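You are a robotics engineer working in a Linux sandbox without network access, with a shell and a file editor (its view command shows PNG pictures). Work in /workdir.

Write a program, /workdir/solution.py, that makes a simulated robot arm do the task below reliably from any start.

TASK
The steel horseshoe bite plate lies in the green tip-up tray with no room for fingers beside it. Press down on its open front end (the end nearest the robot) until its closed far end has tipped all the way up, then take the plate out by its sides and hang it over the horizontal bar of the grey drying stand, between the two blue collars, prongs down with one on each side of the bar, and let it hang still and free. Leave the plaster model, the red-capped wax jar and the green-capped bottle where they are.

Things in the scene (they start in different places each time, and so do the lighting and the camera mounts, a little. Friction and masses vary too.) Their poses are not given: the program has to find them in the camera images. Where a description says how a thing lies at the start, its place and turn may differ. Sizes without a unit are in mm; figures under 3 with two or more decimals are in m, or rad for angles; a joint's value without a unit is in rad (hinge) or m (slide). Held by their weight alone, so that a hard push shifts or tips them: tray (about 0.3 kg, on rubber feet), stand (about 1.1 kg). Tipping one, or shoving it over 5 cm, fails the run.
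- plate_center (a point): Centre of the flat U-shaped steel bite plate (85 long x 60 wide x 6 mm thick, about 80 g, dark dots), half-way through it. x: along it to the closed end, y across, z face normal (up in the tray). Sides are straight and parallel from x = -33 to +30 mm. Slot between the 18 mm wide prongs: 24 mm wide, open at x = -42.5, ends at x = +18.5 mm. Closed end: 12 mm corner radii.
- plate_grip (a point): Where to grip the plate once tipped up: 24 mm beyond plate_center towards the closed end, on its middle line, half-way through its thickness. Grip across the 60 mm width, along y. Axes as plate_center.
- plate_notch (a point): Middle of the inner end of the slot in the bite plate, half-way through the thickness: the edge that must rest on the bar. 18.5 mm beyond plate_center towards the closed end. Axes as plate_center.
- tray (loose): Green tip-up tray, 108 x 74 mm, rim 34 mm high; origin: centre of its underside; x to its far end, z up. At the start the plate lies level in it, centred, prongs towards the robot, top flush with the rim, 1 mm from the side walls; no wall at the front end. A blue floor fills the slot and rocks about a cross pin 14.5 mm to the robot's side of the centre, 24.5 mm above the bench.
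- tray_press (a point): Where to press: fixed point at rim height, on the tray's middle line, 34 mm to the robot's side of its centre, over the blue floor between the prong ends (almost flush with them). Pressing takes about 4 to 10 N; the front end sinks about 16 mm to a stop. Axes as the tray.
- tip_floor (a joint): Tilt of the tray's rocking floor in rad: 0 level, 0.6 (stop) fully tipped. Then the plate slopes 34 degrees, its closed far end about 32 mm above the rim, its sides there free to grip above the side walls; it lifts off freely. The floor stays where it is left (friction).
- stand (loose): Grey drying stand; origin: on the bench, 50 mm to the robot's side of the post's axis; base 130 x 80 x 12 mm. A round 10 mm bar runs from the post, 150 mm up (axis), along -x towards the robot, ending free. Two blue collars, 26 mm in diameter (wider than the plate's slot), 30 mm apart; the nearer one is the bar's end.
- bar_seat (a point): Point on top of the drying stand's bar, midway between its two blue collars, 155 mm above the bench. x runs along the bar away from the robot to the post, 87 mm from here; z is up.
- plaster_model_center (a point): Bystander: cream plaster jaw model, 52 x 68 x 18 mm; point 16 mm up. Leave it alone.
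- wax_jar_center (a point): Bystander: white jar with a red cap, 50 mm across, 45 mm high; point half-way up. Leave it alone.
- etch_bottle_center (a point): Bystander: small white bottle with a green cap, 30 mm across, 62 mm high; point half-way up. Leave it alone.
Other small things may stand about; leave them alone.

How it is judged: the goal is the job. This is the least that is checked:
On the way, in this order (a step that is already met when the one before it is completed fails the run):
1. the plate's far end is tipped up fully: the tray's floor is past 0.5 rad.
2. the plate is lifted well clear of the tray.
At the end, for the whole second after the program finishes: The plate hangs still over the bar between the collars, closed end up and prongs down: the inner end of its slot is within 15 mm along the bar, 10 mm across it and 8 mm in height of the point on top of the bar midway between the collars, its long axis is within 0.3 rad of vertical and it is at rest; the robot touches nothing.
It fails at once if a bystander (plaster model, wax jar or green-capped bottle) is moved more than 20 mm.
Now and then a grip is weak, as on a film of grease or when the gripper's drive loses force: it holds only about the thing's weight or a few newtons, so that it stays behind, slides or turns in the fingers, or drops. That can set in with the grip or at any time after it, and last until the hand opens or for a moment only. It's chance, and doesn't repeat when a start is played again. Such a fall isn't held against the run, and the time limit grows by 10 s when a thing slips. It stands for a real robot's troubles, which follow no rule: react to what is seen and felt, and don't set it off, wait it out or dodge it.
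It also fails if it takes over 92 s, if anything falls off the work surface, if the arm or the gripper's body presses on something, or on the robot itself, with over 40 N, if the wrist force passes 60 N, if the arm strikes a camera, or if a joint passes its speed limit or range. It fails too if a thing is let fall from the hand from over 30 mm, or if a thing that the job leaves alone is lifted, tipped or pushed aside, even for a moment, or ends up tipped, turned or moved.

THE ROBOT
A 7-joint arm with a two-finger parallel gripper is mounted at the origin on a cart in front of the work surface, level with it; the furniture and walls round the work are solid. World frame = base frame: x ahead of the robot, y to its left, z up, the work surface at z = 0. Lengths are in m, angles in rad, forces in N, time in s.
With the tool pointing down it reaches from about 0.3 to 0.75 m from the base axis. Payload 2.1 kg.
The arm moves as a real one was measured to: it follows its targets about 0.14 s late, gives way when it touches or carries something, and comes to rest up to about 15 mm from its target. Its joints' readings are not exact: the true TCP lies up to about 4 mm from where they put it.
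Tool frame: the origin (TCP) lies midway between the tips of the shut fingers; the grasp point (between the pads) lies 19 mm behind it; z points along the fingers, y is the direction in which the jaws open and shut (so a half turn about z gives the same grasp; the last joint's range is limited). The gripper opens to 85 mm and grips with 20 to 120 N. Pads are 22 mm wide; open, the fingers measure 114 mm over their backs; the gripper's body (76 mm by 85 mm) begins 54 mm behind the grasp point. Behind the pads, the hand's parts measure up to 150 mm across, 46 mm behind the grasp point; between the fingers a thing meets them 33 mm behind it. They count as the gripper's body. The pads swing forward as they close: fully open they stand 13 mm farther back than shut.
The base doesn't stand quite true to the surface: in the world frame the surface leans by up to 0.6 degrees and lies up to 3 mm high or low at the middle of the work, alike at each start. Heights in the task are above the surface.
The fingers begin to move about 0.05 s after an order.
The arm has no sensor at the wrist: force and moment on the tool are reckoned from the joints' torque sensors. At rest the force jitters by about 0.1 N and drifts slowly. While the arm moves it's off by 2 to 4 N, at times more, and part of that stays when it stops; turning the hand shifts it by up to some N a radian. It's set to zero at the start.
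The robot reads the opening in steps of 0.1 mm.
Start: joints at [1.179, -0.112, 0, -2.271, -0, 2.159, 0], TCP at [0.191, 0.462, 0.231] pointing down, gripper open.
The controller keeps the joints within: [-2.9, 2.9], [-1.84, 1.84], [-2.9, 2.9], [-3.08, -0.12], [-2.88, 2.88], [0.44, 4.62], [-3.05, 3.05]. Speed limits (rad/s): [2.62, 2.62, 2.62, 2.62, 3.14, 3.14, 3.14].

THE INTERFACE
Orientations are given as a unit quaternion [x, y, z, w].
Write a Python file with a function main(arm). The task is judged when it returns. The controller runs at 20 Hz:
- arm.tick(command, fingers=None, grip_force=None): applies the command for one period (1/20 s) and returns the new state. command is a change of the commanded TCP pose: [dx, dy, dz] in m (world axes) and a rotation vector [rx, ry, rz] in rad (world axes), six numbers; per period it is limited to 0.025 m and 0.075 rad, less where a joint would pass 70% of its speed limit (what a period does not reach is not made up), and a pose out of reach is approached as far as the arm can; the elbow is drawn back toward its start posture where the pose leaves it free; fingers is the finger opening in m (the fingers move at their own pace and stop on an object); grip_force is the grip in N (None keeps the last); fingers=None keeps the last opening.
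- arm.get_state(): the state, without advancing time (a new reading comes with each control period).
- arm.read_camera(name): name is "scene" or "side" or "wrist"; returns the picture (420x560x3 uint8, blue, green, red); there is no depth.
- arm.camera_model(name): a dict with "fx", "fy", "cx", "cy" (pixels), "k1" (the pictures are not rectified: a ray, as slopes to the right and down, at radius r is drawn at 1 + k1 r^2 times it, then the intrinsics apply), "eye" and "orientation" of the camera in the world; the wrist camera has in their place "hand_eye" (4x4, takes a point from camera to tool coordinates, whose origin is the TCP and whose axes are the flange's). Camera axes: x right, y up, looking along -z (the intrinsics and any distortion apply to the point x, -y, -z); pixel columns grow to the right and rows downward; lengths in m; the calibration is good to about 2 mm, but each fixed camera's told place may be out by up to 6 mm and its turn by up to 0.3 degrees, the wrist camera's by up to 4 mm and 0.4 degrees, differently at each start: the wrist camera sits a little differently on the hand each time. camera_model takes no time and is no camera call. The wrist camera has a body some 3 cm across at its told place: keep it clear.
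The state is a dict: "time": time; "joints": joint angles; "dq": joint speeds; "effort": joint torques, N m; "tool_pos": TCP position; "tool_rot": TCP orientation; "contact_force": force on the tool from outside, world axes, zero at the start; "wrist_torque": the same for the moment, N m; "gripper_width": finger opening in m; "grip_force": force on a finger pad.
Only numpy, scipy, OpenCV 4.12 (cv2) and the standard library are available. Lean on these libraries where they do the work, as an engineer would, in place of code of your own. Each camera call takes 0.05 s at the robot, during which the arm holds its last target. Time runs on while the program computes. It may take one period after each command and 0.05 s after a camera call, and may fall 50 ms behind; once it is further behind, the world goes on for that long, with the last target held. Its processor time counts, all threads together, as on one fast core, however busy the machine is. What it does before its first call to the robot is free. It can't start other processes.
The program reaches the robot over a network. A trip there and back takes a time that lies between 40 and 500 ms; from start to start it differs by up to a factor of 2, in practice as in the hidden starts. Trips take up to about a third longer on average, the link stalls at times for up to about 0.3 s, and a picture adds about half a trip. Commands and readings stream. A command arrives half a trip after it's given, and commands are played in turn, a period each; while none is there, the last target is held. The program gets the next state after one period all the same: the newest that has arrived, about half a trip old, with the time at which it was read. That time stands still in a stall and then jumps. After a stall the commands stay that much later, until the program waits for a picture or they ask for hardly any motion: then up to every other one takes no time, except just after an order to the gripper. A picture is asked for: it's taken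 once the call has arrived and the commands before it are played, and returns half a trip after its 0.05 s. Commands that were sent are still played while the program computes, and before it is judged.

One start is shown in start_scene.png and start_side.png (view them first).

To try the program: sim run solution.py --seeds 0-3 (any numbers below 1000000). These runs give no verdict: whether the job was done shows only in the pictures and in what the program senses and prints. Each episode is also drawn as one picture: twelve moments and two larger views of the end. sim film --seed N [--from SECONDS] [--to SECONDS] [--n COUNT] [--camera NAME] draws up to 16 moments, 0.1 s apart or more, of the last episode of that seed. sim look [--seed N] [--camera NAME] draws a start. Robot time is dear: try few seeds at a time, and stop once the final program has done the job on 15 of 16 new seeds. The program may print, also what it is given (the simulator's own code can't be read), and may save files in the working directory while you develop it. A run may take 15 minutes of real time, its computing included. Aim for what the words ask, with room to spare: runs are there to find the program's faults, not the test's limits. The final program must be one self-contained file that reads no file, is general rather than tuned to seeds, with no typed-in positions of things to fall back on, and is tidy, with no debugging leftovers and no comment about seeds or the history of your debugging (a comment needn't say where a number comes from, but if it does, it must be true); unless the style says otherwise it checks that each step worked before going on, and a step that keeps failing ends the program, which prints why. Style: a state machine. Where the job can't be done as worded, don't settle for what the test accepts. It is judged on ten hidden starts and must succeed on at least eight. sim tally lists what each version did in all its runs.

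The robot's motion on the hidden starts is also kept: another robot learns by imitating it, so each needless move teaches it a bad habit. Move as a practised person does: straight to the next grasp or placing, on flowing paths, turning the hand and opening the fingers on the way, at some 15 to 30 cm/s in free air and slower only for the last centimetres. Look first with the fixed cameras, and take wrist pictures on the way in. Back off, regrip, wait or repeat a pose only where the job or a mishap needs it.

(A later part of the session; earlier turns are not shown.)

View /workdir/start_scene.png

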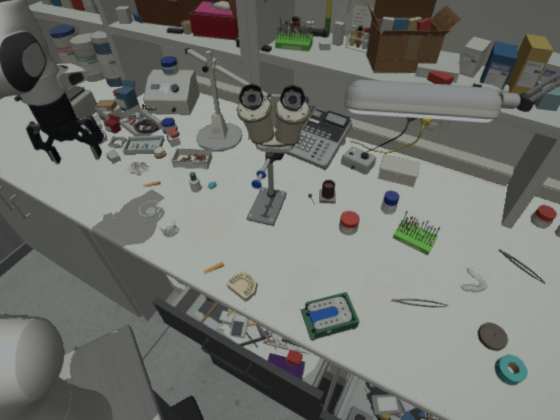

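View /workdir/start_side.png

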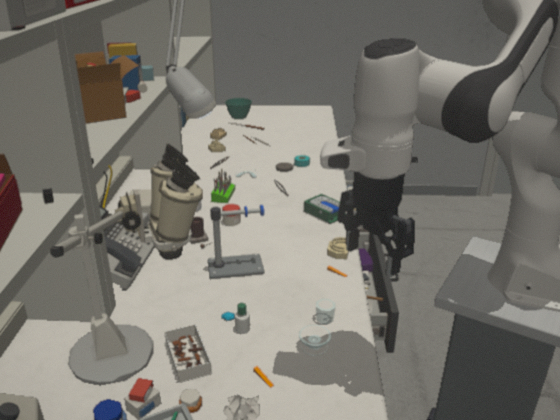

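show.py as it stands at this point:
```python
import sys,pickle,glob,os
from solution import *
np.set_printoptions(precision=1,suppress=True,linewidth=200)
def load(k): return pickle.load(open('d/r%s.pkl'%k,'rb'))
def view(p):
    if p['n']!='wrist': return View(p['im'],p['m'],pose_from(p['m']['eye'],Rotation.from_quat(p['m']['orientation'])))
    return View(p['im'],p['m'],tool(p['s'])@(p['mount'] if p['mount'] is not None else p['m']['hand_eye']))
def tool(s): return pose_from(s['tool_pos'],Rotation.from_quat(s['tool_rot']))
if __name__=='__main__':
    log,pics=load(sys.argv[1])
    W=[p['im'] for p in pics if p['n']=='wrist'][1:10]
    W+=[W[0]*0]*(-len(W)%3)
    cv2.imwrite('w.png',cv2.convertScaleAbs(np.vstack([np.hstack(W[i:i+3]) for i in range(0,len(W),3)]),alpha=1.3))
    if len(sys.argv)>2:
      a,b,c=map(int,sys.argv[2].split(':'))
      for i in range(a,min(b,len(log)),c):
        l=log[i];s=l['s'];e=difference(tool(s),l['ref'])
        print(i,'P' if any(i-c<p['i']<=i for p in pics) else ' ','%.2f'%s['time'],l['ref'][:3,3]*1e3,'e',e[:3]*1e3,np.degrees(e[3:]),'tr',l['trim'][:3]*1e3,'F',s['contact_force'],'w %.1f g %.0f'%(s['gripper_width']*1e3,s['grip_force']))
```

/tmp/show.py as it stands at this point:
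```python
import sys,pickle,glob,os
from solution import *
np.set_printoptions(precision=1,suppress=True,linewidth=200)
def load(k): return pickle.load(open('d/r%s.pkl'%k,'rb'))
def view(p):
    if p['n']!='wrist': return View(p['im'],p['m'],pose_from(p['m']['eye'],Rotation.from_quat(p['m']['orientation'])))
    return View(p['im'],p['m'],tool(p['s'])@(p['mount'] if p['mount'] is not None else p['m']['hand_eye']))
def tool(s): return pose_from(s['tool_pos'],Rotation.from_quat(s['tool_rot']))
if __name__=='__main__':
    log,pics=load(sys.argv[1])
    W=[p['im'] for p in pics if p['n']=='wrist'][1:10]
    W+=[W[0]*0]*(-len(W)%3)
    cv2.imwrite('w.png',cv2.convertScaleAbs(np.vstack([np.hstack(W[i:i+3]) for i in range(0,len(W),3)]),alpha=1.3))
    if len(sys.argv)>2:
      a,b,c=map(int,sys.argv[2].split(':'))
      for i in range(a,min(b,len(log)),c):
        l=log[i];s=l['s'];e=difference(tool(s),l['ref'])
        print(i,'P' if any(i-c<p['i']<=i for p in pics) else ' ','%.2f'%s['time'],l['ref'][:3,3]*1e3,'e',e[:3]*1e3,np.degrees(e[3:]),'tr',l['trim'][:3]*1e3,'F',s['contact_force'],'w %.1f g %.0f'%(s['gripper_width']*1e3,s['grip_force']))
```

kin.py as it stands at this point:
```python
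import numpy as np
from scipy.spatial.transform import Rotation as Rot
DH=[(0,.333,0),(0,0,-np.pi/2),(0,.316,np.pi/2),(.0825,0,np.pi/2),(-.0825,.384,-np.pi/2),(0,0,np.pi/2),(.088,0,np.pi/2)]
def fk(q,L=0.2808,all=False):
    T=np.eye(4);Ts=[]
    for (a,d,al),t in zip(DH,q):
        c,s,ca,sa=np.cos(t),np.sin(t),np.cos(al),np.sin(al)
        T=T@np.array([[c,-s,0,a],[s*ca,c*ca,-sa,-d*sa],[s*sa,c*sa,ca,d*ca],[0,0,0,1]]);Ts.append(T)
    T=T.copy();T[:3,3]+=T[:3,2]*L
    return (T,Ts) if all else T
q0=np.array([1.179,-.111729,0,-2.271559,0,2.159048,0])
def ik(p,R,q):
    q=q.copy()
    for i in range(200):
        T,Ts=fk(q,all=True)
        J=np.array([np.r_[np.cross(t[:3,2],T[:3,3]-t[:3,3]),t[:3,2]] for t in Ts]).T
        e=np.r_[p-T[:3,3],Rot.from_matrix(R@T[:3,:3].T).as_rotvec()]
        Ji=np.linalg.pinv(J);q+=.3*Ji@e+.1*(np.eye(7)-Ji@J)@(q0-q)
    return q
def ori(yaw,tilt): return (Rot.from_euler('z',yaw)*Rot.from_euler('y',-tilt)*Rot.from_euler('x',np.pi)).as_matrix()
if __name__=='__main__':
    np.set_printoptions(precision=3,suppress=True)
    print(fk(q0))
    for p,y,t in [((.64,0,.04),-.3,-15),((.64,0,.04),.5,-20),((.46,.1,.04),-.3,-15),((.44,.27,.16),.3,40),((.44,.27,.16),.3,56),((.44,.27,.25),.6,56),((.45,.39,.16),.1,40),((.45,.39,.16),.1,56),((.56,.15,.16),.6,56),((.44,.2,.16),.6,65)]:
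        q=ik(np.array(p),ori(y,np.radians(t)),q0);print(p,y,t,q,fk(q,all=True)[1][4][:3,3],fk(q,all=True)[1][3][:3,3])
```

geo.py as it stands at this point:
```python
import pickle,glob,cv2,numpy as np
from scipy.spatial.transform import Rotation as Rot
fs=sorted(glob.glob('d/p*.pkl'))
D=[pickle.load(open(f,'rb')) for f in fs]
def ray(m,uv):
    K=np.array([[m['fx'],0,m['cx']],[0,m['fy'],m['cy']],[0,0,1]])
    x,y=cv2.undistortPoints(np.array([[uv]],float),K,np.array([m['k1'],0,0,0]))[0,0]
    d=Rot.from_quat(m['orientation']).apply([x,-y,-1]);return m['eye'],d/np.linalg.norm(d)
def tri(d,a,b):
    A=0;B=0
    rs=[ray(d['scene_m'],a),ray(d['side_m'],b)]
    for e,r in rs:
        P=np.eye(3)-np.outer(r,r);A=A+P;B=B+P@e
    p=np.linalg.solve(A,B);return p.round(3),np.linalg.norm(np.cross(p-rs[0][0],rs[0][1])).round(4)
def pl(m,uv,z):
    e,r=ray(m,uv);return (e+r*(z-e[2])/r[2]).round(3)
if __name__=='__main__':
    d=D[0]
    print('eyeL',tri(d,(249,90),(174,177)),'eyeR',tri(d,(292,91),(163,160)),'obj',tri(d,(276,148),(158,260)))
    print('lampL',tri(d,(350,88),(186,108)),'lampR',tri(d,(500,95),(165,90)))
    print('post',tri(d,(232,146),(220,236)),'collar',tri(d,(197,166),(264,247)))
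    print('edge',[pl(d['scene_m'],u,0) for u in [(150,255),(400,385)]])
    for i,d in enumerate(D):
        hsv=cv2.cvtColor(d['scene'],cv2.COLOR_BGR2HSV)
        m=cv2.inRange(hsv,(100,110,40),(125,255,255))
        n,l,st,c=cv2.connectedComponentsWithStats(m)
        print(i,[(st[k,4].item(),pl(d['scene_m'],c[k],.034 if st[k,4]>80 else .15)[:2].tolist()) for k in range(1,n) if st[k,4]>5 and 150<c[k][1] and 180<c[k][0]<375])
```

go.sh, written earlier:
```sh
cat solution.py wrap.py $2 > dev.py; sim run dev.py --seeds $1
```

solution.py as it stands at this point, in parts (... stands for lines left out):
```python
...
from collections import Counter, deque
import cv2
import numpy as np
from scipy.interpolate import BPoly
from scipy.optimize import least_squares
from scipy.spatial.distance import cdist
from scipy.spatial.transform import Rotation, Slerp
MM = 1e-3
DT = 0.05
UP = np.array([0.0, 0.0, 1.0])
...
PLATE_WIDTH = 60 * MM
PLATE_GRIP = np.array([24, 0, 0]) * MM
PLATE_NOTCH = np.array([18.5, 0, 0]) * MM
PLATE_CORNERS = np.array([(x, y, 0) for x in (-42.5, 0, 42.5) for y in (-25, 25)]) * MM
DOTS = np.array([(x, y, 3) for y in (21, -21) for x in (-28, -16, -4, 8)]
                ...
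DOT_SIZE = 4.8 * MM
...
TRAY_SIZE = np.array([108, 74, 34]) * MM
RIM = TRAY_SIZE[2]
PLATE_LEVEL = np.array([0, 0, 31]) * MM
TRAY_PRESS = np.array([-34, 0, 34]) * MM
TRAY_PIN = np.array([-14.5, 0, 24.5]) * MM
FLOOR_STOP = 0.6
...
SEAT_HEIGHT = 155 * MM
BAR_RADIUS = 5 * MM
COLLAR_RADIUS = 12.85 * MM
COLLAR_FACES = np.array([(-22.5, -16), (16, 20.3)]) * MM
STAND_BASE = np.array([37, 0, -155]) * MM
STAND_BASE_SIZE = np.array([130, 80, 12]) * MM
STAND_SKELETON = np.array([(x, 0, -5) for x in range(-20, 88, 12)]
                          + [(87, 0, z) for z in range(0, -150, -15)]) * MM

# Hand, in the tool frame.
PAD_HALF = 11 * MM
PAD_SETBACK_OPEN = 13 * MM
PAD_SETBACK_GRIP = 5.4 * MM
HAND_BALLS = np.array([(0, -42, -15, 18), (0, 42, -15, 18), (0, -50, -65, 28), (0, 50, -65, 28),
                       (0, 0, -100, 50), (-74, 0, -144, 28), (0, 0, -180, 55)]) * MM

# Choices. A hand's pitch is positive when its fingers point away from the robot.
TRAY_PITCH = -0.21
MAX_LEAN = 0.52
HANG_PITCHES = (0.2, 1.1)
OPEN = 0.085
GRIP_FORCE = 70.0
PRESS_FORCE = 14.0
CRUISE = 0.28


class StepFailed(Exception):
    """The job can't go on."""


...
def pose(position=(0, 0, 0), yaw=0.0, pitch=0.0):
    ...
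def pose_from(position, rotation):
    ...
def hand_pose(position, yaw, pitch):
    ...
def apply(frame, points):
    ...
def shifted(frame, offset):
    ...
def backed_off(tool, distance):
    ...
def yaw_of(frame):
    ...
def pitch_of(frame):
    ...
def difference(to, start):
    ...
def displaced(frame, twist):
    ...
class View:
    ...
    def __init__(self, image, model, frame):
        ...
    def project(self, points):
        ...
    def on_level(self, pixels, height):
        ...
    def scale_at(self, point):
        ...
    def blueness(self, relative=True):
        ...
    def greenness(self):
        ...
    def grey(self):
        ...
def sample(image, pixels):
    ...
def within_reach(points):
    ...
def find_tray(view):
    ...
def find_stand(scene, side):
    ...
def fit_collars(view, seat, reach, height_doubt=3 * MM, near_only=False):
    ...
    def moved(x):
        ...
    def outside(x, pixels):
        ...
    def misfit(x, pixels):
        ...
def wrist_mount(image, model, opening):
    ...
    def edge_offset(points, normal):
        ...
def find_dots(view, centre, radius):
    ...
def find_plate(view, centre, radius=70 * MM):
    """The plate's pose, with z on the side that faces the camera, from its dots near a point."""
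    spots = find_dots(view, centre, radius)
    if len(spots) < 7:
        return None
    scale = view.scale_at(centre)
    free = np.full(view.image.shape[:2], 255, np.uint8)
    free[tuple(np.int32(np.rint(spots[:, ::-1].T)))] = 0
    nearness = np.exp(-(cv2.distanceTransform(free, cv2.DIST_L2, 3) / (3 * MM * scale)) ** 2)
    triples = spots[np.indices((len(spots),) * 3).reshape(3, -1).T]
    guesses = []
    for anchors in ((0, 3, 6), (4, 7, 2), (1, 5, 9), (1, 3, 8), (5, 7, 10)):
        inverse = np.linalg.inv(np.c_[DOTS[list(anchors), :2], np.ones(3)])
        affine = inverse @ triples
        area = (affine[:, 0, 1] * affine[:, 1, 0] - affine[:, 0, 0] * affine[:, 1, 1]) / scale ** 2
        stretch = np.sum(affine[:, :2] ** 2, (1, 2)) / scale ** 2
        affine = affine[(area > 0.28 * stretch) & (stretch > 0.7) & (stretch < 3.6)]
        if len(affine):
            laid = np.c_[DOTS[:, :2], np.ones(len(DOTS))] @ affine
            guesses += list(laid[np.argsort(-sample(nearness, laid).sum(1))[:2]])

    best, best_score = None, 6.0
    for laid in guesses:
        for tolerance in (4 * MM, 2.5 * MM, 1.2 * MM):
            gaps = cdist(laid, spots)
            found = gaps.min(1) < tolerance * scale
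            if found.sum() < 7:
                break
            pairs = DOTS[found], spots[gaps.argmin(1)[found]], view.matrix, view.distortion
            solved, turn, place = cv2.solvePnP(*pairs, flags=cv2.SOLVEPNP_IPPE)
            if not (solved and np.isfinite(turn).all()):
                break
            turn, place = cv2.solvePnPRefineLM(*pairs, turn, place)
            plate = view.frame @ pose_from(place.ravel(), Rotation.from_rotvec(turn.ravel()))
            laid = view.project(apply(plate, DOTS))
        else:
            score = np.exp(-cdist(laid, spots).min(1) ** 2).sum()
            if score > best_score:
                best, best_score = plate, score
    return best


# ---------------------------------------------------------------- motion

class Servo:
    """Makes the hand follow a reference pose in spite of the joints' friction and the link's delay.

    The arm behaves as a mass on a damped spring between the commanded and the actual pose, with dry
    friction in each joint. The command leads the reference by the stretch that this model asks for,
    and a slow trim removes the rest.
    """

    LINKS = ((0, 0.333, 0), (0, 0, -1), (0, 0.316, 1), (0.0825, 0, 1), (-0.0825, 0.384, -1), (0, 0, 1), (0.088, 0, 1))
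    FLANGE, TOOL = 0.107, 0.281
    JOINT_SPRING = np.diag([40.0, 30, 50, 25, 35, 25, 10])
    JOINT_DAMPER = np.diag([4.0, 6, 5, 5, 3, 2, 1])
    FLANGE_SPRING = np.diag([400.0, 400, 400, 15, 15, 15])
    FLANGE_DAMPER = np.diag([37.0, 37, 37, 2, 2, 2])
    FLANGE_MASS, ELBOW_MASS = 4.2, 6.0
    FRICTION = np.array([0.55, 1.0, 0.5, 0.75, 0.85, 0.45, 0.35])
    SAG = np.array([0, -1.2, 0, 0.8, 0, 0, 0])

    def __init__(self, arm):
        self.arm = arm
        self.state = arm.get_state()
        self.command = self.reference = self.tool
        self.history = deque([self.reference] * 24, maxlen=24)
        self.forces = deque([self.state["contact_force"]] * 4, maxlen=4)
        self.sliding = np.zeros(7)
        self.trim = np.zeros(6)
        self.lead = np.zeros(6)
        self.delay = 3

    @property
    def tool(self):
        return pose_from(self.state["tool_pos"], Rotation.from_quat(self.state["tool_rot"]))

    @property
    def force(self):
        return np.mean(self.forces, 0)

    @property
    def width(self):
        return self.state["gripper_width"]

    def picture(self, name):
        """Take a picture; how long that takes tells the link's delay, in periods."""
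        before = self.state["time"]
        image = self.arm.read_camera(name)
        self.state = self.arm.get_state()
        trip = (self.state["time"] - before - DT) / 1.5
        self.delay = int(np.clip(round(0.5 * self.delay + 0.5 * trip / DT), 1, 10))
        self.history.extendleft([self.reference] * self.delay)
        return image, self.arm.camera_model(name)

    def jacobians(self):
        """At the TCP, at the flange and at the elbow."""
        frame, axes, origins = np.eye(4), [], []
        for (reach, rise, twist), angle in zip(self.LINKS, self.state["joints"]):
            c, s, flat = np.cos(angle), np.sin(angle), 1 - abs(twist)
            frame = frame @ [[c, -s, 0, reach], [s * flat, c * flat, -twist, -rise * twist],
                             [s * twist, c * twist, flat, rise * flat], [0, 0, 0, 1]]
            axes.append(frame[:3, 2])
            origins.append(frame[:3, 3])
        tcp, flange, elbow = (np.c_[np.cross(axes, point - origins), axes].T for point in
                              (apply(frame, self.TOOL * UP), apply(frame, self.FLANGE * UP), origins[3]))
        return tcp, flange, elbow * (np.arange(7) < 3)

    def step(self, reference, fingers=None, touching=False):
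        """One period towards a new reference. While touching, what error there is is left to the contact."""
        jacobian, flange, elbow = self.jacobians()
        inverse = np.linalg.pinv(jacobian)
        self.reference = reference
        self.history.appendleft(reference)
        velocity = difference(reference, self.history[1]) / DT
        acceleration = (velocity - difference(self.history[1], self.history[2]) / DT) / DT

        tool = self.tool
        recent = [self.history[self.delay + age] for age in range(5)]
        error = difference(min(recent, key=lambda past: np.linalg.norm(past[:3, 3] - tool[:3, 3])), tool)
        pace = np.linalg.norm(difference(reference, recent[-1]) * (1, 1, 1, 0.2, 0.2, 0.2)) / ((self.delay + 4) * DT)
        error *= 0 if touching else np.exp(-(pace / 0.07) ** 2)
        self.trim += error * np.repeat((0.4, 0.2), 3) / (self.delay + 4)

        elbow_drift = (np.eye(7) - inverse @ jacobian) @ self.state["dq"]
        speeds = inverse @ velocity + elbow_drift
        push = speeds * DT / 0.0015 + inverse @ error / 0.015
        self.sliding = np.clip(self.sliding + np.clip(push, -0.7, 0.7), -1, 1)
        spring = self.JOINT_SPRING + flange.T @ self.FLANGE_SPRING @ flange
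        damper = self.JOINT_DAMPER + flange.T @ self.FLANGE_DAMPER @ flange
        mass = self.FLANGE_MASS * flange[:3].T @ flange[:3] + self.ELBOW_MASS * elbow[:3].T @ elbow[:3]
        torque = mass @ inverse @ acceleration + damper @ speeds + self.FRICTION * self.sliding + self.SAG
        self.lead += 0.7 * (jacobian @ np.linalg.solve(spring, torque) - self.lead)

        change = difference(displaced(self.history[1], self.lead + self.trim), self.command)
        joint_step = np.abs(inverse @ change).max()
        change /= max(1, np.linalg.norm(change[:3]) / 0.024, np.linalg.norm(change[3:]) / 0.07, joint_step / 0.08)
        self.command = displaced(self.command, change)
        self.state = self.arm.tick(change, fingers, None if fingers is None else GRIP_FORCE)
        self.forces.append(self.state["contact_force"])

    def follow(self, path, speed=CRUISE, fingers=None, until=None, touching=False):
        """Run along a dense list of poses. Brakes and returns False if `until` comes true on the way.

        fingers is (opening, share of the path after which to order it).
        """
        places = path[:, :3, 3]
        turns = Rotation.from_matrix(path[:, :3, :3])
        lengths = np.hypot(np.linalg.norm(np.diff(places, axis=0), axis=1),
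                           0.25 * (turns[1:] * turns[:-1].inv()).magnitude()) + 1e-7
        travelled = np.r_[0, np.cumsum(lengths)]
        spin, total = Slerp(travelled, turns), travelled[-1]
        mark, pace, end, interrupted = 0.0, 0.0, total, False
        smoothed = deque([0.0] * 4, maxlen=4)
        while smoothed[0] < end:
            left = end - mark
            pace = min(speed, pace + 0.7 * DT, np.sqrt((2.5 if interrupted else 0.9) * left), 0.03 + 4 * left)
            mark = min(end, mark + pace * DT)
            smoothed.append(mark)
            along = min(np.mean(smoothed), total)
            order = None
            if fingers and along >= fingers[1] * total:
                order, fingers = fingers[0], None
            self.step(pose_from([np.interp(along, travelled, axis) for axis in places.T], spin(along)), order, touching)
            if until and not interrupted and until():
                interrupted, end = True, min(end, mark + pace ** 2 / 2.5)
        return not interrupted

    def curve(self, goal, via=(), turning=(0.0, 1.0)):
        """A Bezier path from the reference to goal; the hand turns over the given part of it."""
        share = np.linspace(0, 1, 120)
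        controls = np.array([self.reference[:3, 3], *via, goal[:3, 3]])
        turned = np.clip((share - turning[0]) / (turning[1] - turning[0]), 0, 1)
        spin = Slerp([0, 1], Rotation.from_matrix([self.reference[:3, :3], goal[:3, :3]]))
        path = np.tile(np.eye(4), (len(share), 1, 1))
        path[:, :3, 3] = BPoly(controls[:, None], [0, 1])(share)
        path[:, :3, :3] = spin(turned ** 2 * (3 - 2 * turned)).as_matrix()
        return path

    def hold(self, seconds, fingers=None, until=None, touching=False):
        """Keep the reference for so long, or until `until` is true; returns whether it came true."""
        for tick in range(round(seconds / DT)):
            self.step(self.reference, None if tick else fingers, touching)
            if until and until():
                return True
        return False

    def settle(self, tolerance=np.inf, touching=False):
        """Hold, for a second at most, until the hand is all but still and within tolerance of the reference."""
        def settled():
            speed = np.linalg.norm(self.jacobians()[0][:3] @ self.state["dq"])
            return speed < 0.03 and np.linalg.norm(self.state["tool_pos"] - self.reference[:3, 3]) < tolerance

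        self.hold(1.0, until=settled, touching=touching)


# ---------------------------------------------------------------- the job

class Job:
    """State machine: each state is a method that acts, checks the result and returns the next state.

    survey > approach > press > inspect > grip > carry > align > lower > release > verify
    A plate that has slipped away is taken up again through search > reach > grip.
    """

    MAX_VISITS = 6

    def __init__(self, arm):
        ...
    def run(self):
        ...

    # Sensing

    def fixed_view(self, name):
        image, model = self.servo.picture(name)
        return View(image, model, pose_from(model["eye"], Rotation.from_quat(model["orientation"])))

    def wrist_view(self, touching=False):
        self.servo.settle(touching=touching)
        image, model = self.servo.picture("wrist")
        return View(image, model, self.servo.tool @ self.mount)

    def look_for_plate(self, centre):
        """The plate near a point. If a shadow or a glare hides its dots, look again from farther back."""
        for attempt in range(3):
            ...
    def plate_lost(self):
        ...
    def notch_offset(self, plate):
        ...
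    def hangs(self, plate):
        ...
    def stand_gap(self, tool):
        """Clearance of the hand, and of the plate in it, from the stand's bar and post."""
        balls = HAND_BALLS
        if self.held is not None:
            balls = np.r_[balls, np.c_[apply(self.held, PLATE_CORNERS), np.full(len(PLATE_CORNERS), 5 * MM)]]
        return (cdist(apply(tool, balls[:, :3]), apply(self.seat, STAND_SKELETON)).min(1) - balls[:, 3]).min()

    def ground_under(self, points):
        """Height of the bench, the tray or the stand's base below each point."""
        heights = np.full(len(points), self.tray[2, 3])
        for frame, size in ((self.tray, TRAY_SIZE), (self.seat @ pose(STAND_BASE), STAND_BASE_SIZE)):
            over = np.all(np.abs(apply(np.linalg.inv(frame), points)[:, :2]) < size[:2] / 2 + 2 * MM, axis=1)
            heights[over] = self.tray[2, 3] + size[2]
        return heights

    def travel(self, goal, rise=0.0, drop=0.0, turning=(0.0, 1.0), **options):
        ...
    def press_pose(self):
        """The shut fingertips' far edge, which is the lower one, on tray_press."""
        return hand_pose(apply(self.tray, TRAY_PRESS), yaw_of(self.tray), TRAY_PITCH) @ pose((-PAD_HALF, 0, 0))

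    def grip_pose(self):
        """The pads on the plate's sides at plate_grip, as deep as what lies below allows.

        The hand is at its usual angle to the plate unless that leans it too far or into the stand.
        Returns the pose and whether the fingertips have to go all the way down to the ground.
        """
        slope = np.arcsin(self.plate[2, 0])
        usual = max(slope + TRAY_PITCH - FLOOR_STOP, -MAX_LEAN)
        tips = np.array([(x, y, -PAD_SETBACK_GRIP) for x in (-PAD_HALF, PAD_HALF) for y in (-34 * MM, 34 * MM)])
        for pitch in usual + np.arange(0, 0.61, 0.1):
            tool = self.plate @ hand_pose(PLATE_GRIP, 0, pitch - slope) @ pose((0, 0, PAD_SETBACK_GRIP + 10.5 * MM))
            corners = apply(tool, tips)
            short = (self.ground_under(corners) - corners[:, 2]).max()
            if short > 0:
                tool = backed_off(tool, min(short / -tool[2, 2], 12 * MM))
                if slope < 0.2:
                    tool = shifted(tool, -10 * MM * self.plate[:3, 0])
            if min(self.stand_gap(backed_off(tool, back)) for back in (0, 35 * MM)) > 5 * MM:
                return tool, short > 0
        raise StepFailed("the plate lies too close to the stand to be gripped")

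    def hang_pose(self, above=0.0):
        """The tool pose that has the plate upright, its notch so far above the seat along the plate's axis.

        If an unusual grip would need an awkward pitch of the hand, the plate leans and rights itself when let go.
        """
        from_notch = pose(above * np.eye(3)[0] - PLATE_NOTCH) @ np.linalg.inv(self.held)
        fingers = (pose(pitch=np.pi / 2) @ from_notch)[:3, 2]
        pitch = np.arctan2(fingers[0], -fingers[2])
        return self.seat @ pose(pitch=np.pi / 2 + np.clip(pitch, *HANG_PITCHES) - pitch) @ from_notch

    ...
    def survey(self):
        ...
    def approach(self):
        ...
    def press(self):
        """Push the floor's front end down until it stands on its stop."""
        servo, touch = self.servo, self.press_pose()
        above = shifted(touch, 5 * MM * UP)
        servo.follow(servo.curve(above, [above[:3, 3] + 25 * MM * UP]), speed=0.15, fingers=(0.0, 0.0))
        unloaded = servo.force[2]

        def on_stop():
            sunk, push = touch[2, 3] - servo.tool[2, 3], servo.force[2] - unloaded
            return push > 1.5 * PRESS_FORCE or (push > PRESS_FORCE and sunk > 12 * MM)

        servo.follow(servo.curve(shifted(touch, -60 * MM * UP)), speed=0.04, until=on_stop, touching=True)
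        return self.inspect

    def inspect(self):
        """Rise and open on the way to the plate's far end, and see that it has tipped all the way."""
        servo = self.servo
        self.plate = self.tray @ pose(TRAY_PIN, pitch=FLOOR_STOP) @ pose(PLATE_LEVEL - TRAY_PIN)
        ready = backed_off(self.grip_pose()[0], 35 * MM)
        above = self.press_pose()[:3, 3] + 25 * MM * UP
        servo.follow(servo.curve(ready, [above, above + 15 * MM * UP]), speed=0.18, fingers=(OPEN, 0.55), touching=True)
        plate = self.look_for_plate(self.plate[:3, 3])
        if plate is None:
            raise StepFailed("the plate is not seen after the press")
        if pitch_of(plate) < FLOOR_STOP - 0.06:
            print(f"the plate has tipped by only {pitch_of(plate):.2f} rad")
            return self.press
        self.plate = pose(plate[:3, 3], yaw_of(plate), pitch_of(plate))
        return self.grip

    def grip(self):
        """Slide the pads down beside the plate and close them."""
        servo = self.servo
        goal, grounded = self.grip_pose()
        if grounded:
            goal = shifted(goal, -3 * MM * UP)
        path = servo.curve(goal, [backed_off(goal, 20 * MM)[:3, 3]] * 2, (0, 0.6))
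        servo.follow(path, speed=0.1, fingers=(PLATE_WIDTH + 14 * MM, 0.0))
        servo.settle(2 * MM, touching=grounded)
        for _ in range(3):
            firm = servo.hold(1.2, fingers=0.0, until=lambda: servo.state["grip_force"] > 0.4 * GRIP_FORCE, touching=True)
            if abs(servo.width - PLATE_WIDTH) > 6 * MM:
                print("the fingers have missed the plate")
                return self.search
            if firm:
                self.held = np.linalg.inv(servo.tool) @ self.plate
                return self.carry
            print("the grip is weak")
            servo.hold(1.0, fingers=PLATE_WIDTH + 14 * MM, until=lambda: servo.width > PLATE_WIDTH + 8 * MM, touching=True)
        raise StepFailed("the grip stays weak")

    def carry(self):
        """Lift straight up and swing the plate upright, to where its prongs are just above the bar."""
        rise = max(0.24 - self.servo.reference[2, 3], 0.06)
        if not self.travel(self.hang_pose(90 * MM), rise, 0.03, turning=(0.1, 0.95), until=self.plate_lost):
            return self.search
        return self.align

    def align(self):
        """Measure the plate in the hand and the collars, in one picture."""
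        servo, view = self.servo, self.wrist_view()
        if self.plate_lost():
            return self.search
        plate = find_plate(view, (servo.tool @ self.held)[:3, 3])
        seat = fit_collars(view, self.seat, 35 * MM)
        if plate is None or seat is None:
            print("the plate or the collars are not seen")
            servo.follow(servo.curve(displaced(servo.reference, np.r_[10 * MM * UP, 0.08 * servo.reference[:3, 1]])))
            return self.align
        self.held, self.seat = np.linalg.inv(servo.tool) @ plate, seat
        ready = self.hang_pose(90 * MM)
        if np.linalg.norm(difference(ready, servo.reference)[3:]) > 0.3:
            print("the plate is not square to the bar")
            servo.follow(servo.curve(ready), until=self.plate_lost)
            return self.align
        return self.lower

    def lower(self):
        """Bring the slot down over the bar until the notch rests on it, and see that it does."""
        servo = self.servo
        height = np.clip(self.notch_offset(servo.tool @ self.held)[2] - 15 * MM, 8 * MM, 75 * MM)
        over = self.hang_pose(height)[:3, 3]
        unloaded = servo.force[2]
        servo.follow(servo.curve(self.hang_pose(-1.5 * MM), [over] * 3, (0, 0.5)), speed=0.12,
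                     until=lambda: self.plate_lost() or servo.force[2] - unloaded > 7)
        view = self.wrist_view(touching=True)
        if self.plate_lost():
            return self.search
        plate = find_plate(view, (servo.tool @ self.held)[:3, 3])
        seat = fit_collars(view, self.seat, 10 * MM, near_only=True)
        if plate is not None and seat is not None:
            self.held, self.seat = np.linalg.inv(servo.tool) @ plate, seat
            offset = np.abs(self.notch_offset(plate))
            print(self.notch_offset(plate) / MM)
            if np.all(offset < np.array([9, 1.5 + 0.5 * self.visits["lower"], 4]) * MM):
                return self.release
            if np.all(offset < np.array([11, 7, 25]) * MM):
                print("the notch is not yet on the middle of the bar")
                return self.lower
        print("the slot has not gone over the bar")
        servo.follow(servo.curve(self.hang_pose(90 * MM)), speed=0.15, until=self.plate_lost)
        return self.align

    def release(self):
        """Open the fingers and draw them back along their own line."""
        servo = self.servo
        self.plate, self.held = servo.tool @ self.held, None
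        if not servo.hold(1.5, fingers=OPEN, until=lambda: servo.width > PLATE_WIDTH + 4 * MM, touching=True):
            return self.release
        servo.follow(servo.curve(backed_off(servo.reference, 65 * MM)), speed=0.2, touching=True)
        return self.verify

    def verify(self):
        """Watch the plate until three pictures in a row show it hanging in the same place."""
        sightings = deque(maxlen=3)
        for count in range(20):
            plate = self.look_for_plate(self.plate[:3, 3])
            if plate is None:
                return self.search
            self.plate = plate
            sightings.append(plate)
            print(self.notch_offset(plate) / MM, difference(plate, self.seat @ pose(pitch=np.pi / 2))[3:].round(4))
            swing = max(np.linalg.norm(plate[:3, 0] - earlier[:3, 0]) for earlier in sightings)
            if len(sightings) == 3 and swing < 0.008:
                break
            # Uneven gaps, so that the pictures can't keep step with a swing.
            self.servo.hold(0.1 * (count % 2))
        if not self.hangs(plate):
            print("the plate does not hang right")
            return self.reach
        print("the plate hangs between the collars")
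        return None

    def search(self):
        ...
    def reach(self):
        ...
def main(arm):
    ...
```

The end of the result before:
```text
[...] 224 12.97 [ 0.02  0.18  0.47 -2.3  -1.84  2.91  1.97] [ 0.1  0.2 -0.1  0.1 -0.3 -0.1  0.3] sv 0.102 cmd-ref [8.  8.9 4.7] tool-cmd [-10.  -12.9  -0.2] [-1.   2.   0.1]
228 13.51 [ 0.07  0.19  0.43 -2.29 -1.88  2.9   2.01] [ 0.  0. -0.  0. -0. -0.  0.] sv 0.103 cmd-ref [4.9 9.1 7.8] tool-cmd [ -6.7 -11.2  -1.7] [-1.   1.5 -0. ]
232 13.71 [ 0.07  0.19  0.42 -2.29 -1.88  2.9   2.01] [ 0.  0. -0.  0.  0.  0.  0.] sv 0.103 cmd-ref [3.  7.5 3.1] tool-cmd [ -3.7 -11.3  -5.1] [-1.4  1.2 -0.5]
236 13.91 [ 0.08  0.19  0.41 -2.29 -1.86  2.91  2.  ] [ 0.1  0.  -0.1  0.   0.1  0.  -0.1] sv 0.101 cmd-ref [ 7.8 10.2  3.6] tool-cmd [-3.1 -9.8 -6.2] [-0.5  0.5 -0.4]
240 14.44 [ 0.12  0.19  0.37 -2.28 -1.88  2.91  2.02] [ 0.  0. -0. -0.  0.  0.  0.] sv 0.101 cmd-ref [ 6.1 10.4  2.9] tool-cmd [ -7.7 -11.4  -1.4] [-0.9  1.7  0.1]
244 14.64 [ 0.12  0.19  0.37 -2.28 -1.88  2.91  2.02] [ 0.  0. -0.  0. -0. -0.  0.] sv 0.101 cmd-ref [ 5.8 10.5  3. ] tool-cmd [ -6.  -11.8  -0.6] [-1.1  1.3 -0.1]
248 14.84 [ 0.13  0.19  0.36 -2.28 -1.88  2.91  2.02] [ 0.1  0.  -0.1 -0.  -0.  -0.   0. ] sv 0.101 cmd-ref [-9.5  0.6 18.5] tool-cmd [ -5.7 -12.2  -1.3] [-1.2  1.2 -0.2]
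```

```bash
cd /workdir; cat > ns.py <<'E'
from show import *
import kin
np.set_printoptions(precision=3)
def jac(q):
    T,Ts=kin.fk(q,all=True);A=np.array([t[:3,2] for t in Ts]);O=np.array([t[:3,3] for t in Ts])
    return T,np.c_[np.cross(A,T[:3,3]-O),A].T
if __name__=='__main__':
  X=[];Y=[]
  for key in ('259143','275324','254510','264078','270608'):
    log,pics=load(key);P=[p['i'] for p in pics]
    for i in range(10,min(len(log),300)):
        if any(-1<i-p<9 for p in P): continue
        s=log[i]['s'];q=s['joints'];T,J=jac(q);U,S,V=np.linalg.svd(J);n=V[-1]*np.sign(V[-1][2])
        if S[-1]>.1: X.append(n*(kin.q0-q));Y.append(n@s['dq'])
  X=np.array(X);Y=np.array(Y);x=np.linalg.lstsq(X,Y,rcond=None)[0];print(x,np.std(Y),np.std(X@x-Y))
  for W in ([0,0,1,0,0,0,0],[0,0,1,0,1,0,0],[0,1,1,1,1,1,0],[0,1,1,1,0,0,0],[1]*7):
    a=X@W;k=a@Y/(a@a);print(W,k,np.std(a*k-Y))
  d=D=pickle.load(open(sorted(glob.glob('d/p*.pkl'))[7],'rb'))
  from geo import tri
  print(tri(d,(336,96),(194,107)),tri(d,(484,96),(170,82)),tri(d,(505,95),(166,73)))
E
python3 ns.py
```

```text
[-0.013 -0.743  0.687 -0.308  0.848  0.268  0.086] 0.08441686787383997 0.03653991026114778
[0, 0, 1, 0, 0, 0, 0] 0.6705517856074129 0.04493624448542184
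[0, 0, 1, 0, 1, 0, 0] 0.6578640635138299 0.03744870809308145
[0, 1, 1, 1, 1, 1, 0] 0.6046541148077424 0.0399527257410648
[0, 1, 1, 1, 0, 0, 0] 0.6319940000676525 0.0439089430445498
[1, 1, 1, 1, 1, 1, 1] -0.05085202392637697 0.09270769934033093
(array([0.752, 0.205, 0.351]), np.float64(0.0047)) (array([1.013, 0.015, 0.349]), np.float64(0.0011)) (array([ 1.051, -0.012,  0.36 ]), np.float64(0.0056))
```

```bash
cd /workdir; cat > map.py <<'E'
from ns import *
Wn=np.array([0,0,1,0,1,0,0])*.033
def run(path,q):
    o=[]
    for G in path:
        q1=q.copy()
        for it in range(2):
            T,J=jac(q);Ji=J.T@np.linalg.inv(J@J.T+1e-5*np.eye(6));q=q+Ji@difference(G,T)
            if it==0:q=q+(np.eye(7)-Ji@J)@(Wn*(kin.q0-q))
        o.append(np.r_[np.linalg.svd(J)[1][-1],abs(q-q1).max()/DT,q])
    return np.array(o)
def seg(A,B,n,lift=0):
    u=np.linspace(0,1,n);u=u*u*(3-2*u);d=difference(B,A)
    return [shifted(displaced(A,d*k),lift*4*k*(1-k)*UP) for k in u]
N=np.array([.877,.48,0]);Tt=np.array([.48,-.877,0])
if __name__=='__main__':
  rng=np.random.default_rng(0)
  cases=[(N*rng.uniform(.45,.56)+Tt*rng.uniform(.1,.32),rng.uniform(-.4,.55),N*rng.uniform(.51,.63)+Tt*rng.uniform(-.13,.14),rng.uniform(.08,.68)) for _ in range(40)]
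  for lean in (-.21,-.33,-.4,-.47,-.55,.1):
    R=[]
    for tp,ty,sp,sy in cases:
        A=hand_pose(tp+.04*UP,ty,lean);B=hand_pose(sp+.24*UP,sy,np.pi/2-.6+lean);C=shifted(B,-.09*UP)
        q=run(seg(kin.fk(kin.q0),A,50)+[A]*80,kin.q0.copy())[-1,2:]
        o=run(seg(A,B,55,.08)+[B]*4,q);o2=run(seg(B,C,26),o[-1,2:])
        Ts=kin.fk(q,all=True)[1];pts=np.array([Ts[5][:3,3],Ts[6][:3,3],Ts[6][:3,3]-.05*Ts[6][:3,2]])
        L=np.linspace((.77,.19,.35),(1.013,.015,.35),30)
        R.append([o[:,0].min(),o2[:,0].min(),o[:,1].max(),o2[:,1].max(),o2[:,5].min(),cdist(pts,L).min()])
    R=np.array(R);print(lean);print(np.percentile(R,[0,10,25,50,75,90,100],axis=0).T)
E
python3 map.py
```

```text
-0.21
[[ 0.018  0.029  0.036  0.051  0.064  0.072  0.115]
 [ 0.013  0.024  0.034  0.048  0.058  0.076  0.12 ]
 [ 0.706  0.765  1.134  1.484  1.762  2.138  2.931]
 [ 0.504  0.628  0.86   1.076  1.423  2.093  4.239]
 [-2.887 -2.85  -2.793 -2.589 -2.419 -2.36  -2.337]
 [ 0.146  0.165  0.177  0.21   0.244  0.26   0.274]]
-0.33
[[ 0.063  0.069  0.073  0.083  0.093  0.106  0.133]
 [ 0.007  0.018  0.027  0.041  0.054  0.08   0.116]
 [ 0.632  0.652  0.671  0.693  0.858  0.952  1.161]
 [ 0.447  0.716  0.932  1.326  1.863  2.483  6.263]
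 [-2.828 -2.781 -2.734 -2.555 -2.458 -2.371 -2.332]
 [ 0.108  0.127  0.146  0.18   0.218  0.235  0.259]]
-0.4
[[ 0.097  0.105  0.109  0.117  0.123  0.13   0.152]
 [ 0.001  0.017  0.029  0.049  0.062  0.086  0.118]
 [ 0.618  0.63   0.649  0.665  0.686  0.742  0.865]
 [ 0.272  0.452  0.68   1.027  1.532  1.825  6.393]
 [-2.786 -2.722 -2.69  -2.522 -2.434 -2.353 -2.315]
 [ 0.088  0.107  0.134  0.165  0.205  0.227  0.254]]
-0.47
[[ 0.096  0.127  0.134  0.143  0.151  0.154  0.176]
 [ 0.039  0.042  0.051  0.071  0.09   0.105  0.131]
 [ 0.585  0.608  0.618  0.648  0.67   0.697  0.731]
 [ 0.251  0.287  0.337  0.472  0.579  0.78   0.852]
 [-2.74  -2.684 -2.647 -2.488 -2.406 -2.331 -2.292]
 [ 0.071  0.09   0.123  0.149  0.188  0.22   0.249]]
-0.55
[[ 0.069  0.109  0.118  0.137  0.155  0.166  0.179]
 [ 0.083  0.093  0.096  0.111  0.132  0.146  0.158]
 [ 0.519  0.586  0.607  0.641  0.678  0.711  0.801]
 [ 0.235  0.252  0.266  0.288  0.317  0.338  0.406]
 [-2.685 -2.643 -2.589 -2.443 -2.362 -2.302 -2.258]
 [ 0.056  0.078  0.109  0.136  0.172  0.215  0.244]]
0.1
[[ 0.008  0.025  0.028  0.039  0.062  0.072  0.082]
 [ 0.026  0.066  0.094  0.117  0.13   0.137  0.165]
 [ 0.89   1.167  1.811  2.317  3.454  5.156  7.483]
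 [ 0.254  0.273  0.295  0.399  0.529  0.669  1.427]
 [-2.958 -2.942 -2.844 -2.692 -2.527 -2.376 -2.338]
 [ 0.235  0.25   0.257  0.283  0.312  0.339  0.35 ]]
```

```bash
cd /workdir; sim film --seed 4 --from 16.1 --to 17.2 --n 12 --camera wrist
```

```text
picture: /workdir/pics/part_0_4.png
```

View /workdir/pics/part_0_4.png

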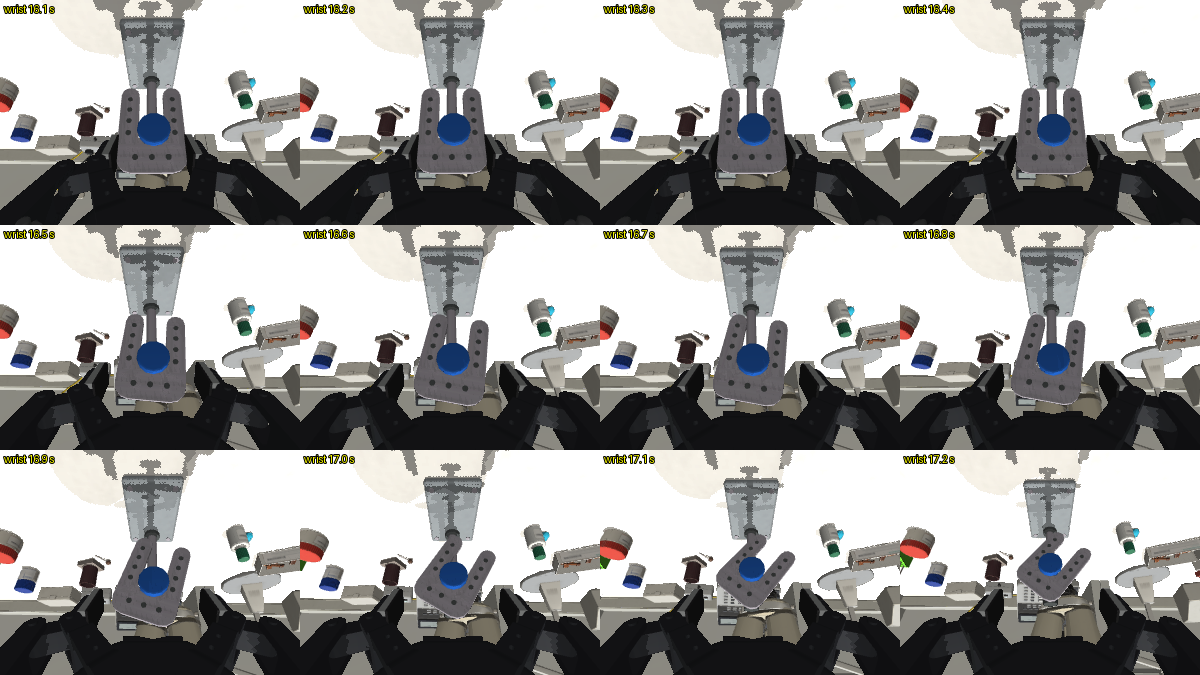

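```bash
cd /workdir; python3 - <<'E'
s=open('solution.py').read()
def rep(a,b):
    global s
    assert s.count(a)==1,a
    s=s.replace(a,b)
def between(a,b,new):
    global s
    i=s.index(a);j=s.index(b,i);s=s[:i]+new+s[j:]
between("# Choices.","OPEN = 0.085",'''WRIST_BALLS = np.array([(50, 50, -225, 32), (0, 0, -250, 52), (0, 0, -300, 52), (0, 0, -345, 48)]) * MM

# The arm's room: its reach from shoulder to wrist, and the bench lamp, the one fixture that overhangs the work.
SHOULDER = np.array([0, 0, 0.333])
WRIST_REACH = 0.685
LAMP_AXIS = np.linspace((0.775, 0.19, 0.35), (1.01, 0.015, 0.35), 20)
LAMP_RADIUS = 45 * MM

# Choices. A hand's pitch is positive when its fingers point away from the robot. The more the hand leans
# the other way to grip, the less pitch it needs to hang the plate; past EASY_PITCH the wrist nears a singularity.
PRESS_PITCH = -0.25
GRIP_PITCH = -0.5
EASY_PITCH = 0.5
HANG_PITCHES = (0.2, 1.1)
''')
rep("55)]) * MM\n\nWRIST_BALLS","55)]) * MM\nWRIST_BALLS")
rep("yaw_of(self.tray), TRAY_PITCH)","yaw_of(self.tray), PRESS_PITCH)")
rep("PRESS_FORCE = 14.0\n","PRESS_FORCE = 9.0\n")
rep("push > 1.5 * PRESS_FORCE or (push > PRESS_FORCE and sunk > 12 * MM)","push > 2 * PRESS_FORCE or (push > PRESS_FORCE and sunk > 14 * MM)")
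rep("speed=0.04, until=on_stop","speed=0.035, until=on_stop")
# servo
rep("        self.delay = 3\n","        self.joint_speed = 0.0\n        self.delay = 3\n")
rep("        inverse = np.linalg.pinv(jacobian)\n","        inverse = jacobian.T @ np.linalg.inv(jacobian @ jacobian.T + 1e-4 * np.eye(6))\n")
rep("(np.eye(7) - inverse @ jacobian) @","(np.eye(7) - np.linalg.pinv(jacobian) @ jacobian) @")
rep("        push = speeds * DT","        self.joint_speed = np.abs(speeds).max()\n        push = speeds * DT")
rep("            pace = min(speed, pace + 0.7 * DT, np.sqrt(","            pace = max(0.85 * pace, 0.02) if self.joint_speed > 1.3 else pace + 0.7 * DT\n            pace = min(speed, pace, np.sqrt(")
between("    def settle(","\n\n# ------",'''    def miss(self, direction=None):
        """How far the hand is from the reference: all told, or along a direction."""
        error = self.state["tool_pos"] - self.reference[:3, 3]
        return np.linalg.norm(error) if direction is None else abs(error @ direction)

    def settle(self, tolerance=np.inf, direction=None, touching=False):
        """Hold, but not for long, until the hand is all but still and within tolerance of the reference."""
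        def settled():
            speed = np.linalg.norm(self.jacobians()[0][:3] @ self.state["dq"])
            return speed < min(0.03, 15 * tolerance) and self.miss(direction) < tolerance

        self.hold(1.5, until=settled, touching=touching)
''')
rep('''    def wrist_view(self, touching=False):
        self.servo.settle(touching=touching)
''','''    def wrist_view(self, tolerance=10 * MM):
        self.servo.settle(tolerance)
''')
rep('''    def ground_under(''','''    @staticmethod
    def has_room(tool):
        """Whether the wrist is within reach and clear of the lamp."""
        wrist = apply(tool, (-88 * MM, 0, -Servo.TOOL))
        gaps = cdist(apply(tool, WRIST_BALLS[:, :3]), LAMP_AXIS).min(1) - WRIST_BALLS[:, 3] - LAMP_RADIUS
        return np.linalg.norm(wrist - SHOULDER) < WRIST_REACH and gaps.min() > 20 * MM

    def ground_under(''')
between('''        The hand is at its usual angle''','''            tool = self.plate @ hand''','''        The hand leans as far as there is room for. Returns the pose, and whether the fingertips have
        to go all the way down to the ground.
        """
        slope = np.arcsin(self.plate[2, 0])
        usual = GRIP_PITCH + max(slope - FLOOR_STOP, 0)
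        tips = np.array([(x, y, -PAD_SETBACK_GRIP) for x in (-PAD_HALF, PAD_HALF) for y in (-34 * MM, 34 * MM)])
        for pitch in usual + np.arange(0, 0.61, 0.04):
''')
rep("PAD_SETBACK_GRIP + 10.5 * MM","PAD_SETBACK_GRIP + 10 * MM")
rep('''            if min(self.stand_gap(backed_off(tool, back)) for back in (0, 35 * MM)) > 5 * MM:
                return tool, short > 0
        raise StepFailed("the plate lies too close to the stand to be gripped")''','''            passed = (tool, backed_off(tool, 35 * MM), shifted(tool, 60 * MM * UP))
            if all(self.has_room(there) and self.stand_gap(there) > 5 * MM for there in passed):
                return tool, short > 0
        raise StepFailed("there is no room for the hand to grip the plate where it lies")''')
rep("If an unusual grip would need","If the grip would need")
rep("        return self.seat @ pose(pitch=np.pi / 2 + np.clip(pitch, *HANG_PITCHES) - pitch) @ from_notch",
"""        chosen = np.clip(pitch, *HANG_PITCHES)
        if EASY_PITCH < pitch < EASY_PITCH + 0.25:
            chosen = max(EASY_PITCH, pitch - 0.12)
        return self.seat @ pose(pitch=np.pi / 2 + chosen - pitch) @ from_notch""")
rep("align > lower > release","align > lower > set_down > release")
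rep('''                self.held = np.linalg.inv(servo.tool) @ self.plate
                return self.carry
''','''                self.held = np.linalg.inv(servo.tool) @ self.plate
                between_collars = np.all(np.abs(self.notch_offset(self.plate)) < 16 * MM)
                return self.lower if between_collars else self.carry
''')
rep('''        rise = max(0.24 - self.servo.reference[2, 3], 0.06)
''','''        servo = self.servo
        if self.plate[2, 3] > 0.1:
            # It has caught on the wrong part of the bar, and comes off along its slot.
            servo.follow(servo.curve(shifted(servo.reference, 80 * MM * self.plate[:3, 0])), speed=0.12)
        rise = max(0.24 - servo.reference[2, 3], 0.03)
''')
between("    def align(","    def verify(",'''    def align(self):
        """Measure the plate in the hand and the collars, in one picture."""
        servo, view = self.servo, self.wrist_view(4 * MM)
        if self.plate_lost():
            return self.search
        plate = find_plate(view, (servo.tool @ self.held)[:3, 3])
        seat = fit_collars(view, self.seat, 35 * MM)
        if plate is None or seat is None:
            print("the plate or the collars are not seen")
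            aside = 0.1 * (-1) ** self.visits["align"]
            servo.follow(servo.curve(displaced(self.hang_pose(105 * MM), np.r_[0, 0, 0, aside * UP])))
            return self.align
        self.held, self.seat = np.linalg.inv(servo.tool) @ plate, seat
        ready = self.hang_pose(90 * MM)
        if np.linalg.norm(difference(ready, servo.reference)[3:]) > 0.3:
            print("the plate is not square to the bar")
            servo.follow(servo.curve(ready), until=self.plate_lost)
            return self.align
        return self.lower

    def lower(self):
        """Bring the slot down over the bar to just short of it, and measure the notch against the near collar."""
        servo = self.servo
        height = np.clip(self.notch_offset(servo.tool @ self.held)[2] - 15 * MM, 6 * MM, 75 * MM)
        unloaded = servo.force[2]
        servo.follow(servo.curve(self.hang_pose(6 * MM), [self.hang_pose(height)[:3, 3]] * 3, (0, 0.5)), speed=0.14,
                     until=lambda: self.plate_lost() or servo.force[2] - unloaded > 7)
        view = self.wrist_view(4 * MM)
        if self.plate_lost():
            return self.search
        plate = find_plate(view, (servo.tool @ self.held)[:3, 3])
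        seat = fit_collars(view, self.seat, 10 * MM, near_only=True)
        if plate is not None and seat is not None:
            self.held, self.seat = np.linalg.inv(servo.tool) @ plate, seat
            print("DBG", self.notch_offset(plate) / MM)
            if np.all(np.abs(self.notch_offset(plate)) < np.array([12, 7, 25]) * MM):
                return self.set_down
        print("the slot has not gone over the bar")
        servo.follow(servo.curve(self.hang_pose(90 * MM)), speed=0.15, until=self.plate_lost)
        return self.align

    def set_down(self):
        """Centre the notch and rest it on the bar. The steel is slippery: 2 mm to one side and the plate slides askew."""
        servo, across = self.servo, self.seat[:3, 1]
        servo.follow(servo.curve(self.hang_pose(3 * MM)), speed=0.03)
        servo.settle(0.4 * MM, across)
        servo.follow(servo.curve(self.hang_pose(-1.5 * MM)), speed=0.02)
        servo.hold(DT * (servo.delay + 1), touching=True)
        if self.plate_lost():
            return self.search
        offset = self.notch_offset(servo.tool @ self.held)
        print("DBG", offset / MM)
        if abs(offset[1]) > (0.6 + 0.2 * self.visits["set_down"]) * MM or offset[2] > 4 * MM:
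            print("the notch is not on the middle of the bar")
            return self.set_down
        return self.release

    def release(self):
        """Ease the fingers apart, so that the plate doesn't swing, and draw them back along their own line."""
        servo = self.servo
        self.plate, self.held = servo.tool @ self.held, None
        for opening in np.linspace(servo.width, PLATE_WIDTH + 4 * MM, 8):
            servo.hold(DT, fingers=opening, touching=True)
        if not servo.hold(1.5, fingers=OPEN, until=lambda: servo.width > PLATE_WIDTH + 3 * MM, touching=True):
            raise StepFailed("the fingers don't open")
        servo.follow(servo.curve(backed_off(servo.reference, 65 * MM)), speed=0.2, touching=True)
        return self.verify

''')
rep("            print(self.notch_offset(plate) / MM, difference(plate, self.seat @ pose(pitch=np.pi / 2))[3:].round(4))","            print(\"DBG\", (self.notch_offset(plate) / MM).round(1), (self.seat[:3, :3].T @ plate[:3, 0]).round(4))")
open('solution.py','w').write(s)
E
cat >> wrap.py <<'E'
        hp=[p for p in a.pics if p['held'] is not None]
        if hp: print('DBG hang',hp[-1]['s']['joints'].round(2),'rel %.2f'%np.arcsin(hp[-1]['held'][2,0]),'maxdq %.2f'%max(abs(l['s']['dq']).max() for l in a.log),'delay',a.log[-1]['delay'])
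E
sh go.sh 4,2,5,6
```

```text
seed 4: ran (20.01 s, 0.11 s of it while the program computed)
  peaks (forces smoothed over 0.04 s; joint_speed as a share of its limit): {'wrist_N': 17.65, 'joint_speed': 0.5}
  printed:
      0.0 s  survey
      0.8 s  approach
      4.7 s  press
      7.1 s  inspect
      8.8 s  grip
     10.2 s  carry
     12.8 s  align
     13.4 s  lower
    DBG [ 0.55898523 -1.79282076  6.05097889]
     14.9 s  set_down
    DBG [0.40273079 0.31471268 0.73753302]
     16.0 s  release
     17.4 s  verify
    DBG [-0.4 -1.7 -0.7] [-0.0031 -0.0119  0.9999]
    DBG [-0.6 -0.2  0.5] [ 0.0027 -0.0109  0.9999]
    DBG [-0.4 -1.  -0. ] [ 0.0033 -0.0113  0.9999]
    the plate hangs between the collars
    key 270608
    DBG hang [ 0.4   0.02  0.13 -2.57  0.41  3.08 -0.45] rel -0.98 maxdq 1.30 delay 3
seed 2: ran (19.64 s, 0.38 s of it while the program computed)
  peaks (forces smoothed over 0.04 s; joint_speed as a share of its limit): {'wrist_N': 23.05, 'joint_speed': 0.4}
  printed:
      0.0 s  survey
      0.8 s  approach
      3.9 s  press
      6.2 s  inspect
      7.9 s  grip
      9.0 s  carry
     11.4 s  align
    the plate or the collars are not seen
     12.5 s  align
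    the plate or the collars are not seen
     13.7 s  align
    the plate or the collars are not seen
     14.8 s  align
    the plate or the collars are not seen
     15.9 s  align
    the plate or the collars are not seen
     17.1 s  align
    the plate or the collars are not seen
    stopped: the step 'align' keeps failing
    key 254510
    DBG hang [ 0.52 -0.02  0.08 -2.26 -0.46  2.61  0.88] rel -1.10 maxdq 1.07 delay 3
seed 5: ran (28.88 s, 0.41 s of it while the program computed)
  peaks (forces smoothed over 0.04 s; joint_speed as a share of its limit): {'wrist_N': 34.37, 'joint_speed': 0.7}
  printed:
      0.0 s  survey
      0.6 s  approach
      4.4 s  press
      6.8 s  inspect
      8.4 s  grip
      9.8 s  carry
     12.4 s  align
    the plate or the collars are not seen
     13.6 s  align
    the plate or the collars are not seen
     14.8 s  align
     15.1 s  lower
    the slot has not gone over the bar
     17.8 s  align
    the plate is not square to the bar
     22.6 s  align
    the plate or the collars are not seen
     24.9 s  align
    the plate or the collars are not seen
    stopped: the step 'align' keeps failing
    key 266051
    DBG hang [-0.76 -1.51  1.85 -2.49  2.7   2.77  2.09] rel 1.21 maxdq 2.17 delay 2
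seed 6: ran (32.47 s, 0.41 s of it while the program computed)
  peaks (forces smoothed over 0.04 s; joint_speed as a share of its limit): {'wrist_N': 53.97, 'joint_speed': 0.67}
  printed:
      0.0 s  survey
      1.0 s  approach
      4.7 s  press
      7.2 s  inspect
      9.0 s  grip
     10.8 s  carry
     13.4 s  align
    the plate is not square to the bar
     17.6 s  align
    the plate or the collars are not seen
     20.3 s  align
    the plate or the collars are not seen
     23.0 s  align
    the plate or the collars are not seen
     25.6 s  align
    the plate or the collars are not seen
     28.3 s  align
    the plate or the collars are not seen
    stopped: the step 'align' keeps failing
    key 276962
    DBG hang [ 1.93  0.69 -1.27 -2.39  2.87  2.53  0.87] rel 1.10 maxdq 1.76 delay 5
seed 2 drawn, picture: /workdir/pics/film_22_2.png
seed 4 drawn, picture: /workdir/pics/film_22_4.png
seed 5 drawn, picture: /workdir/pics/film_22_5.png
seed 6 drawn, picture: /workdir/pics/film_22_6.png
4 run
```

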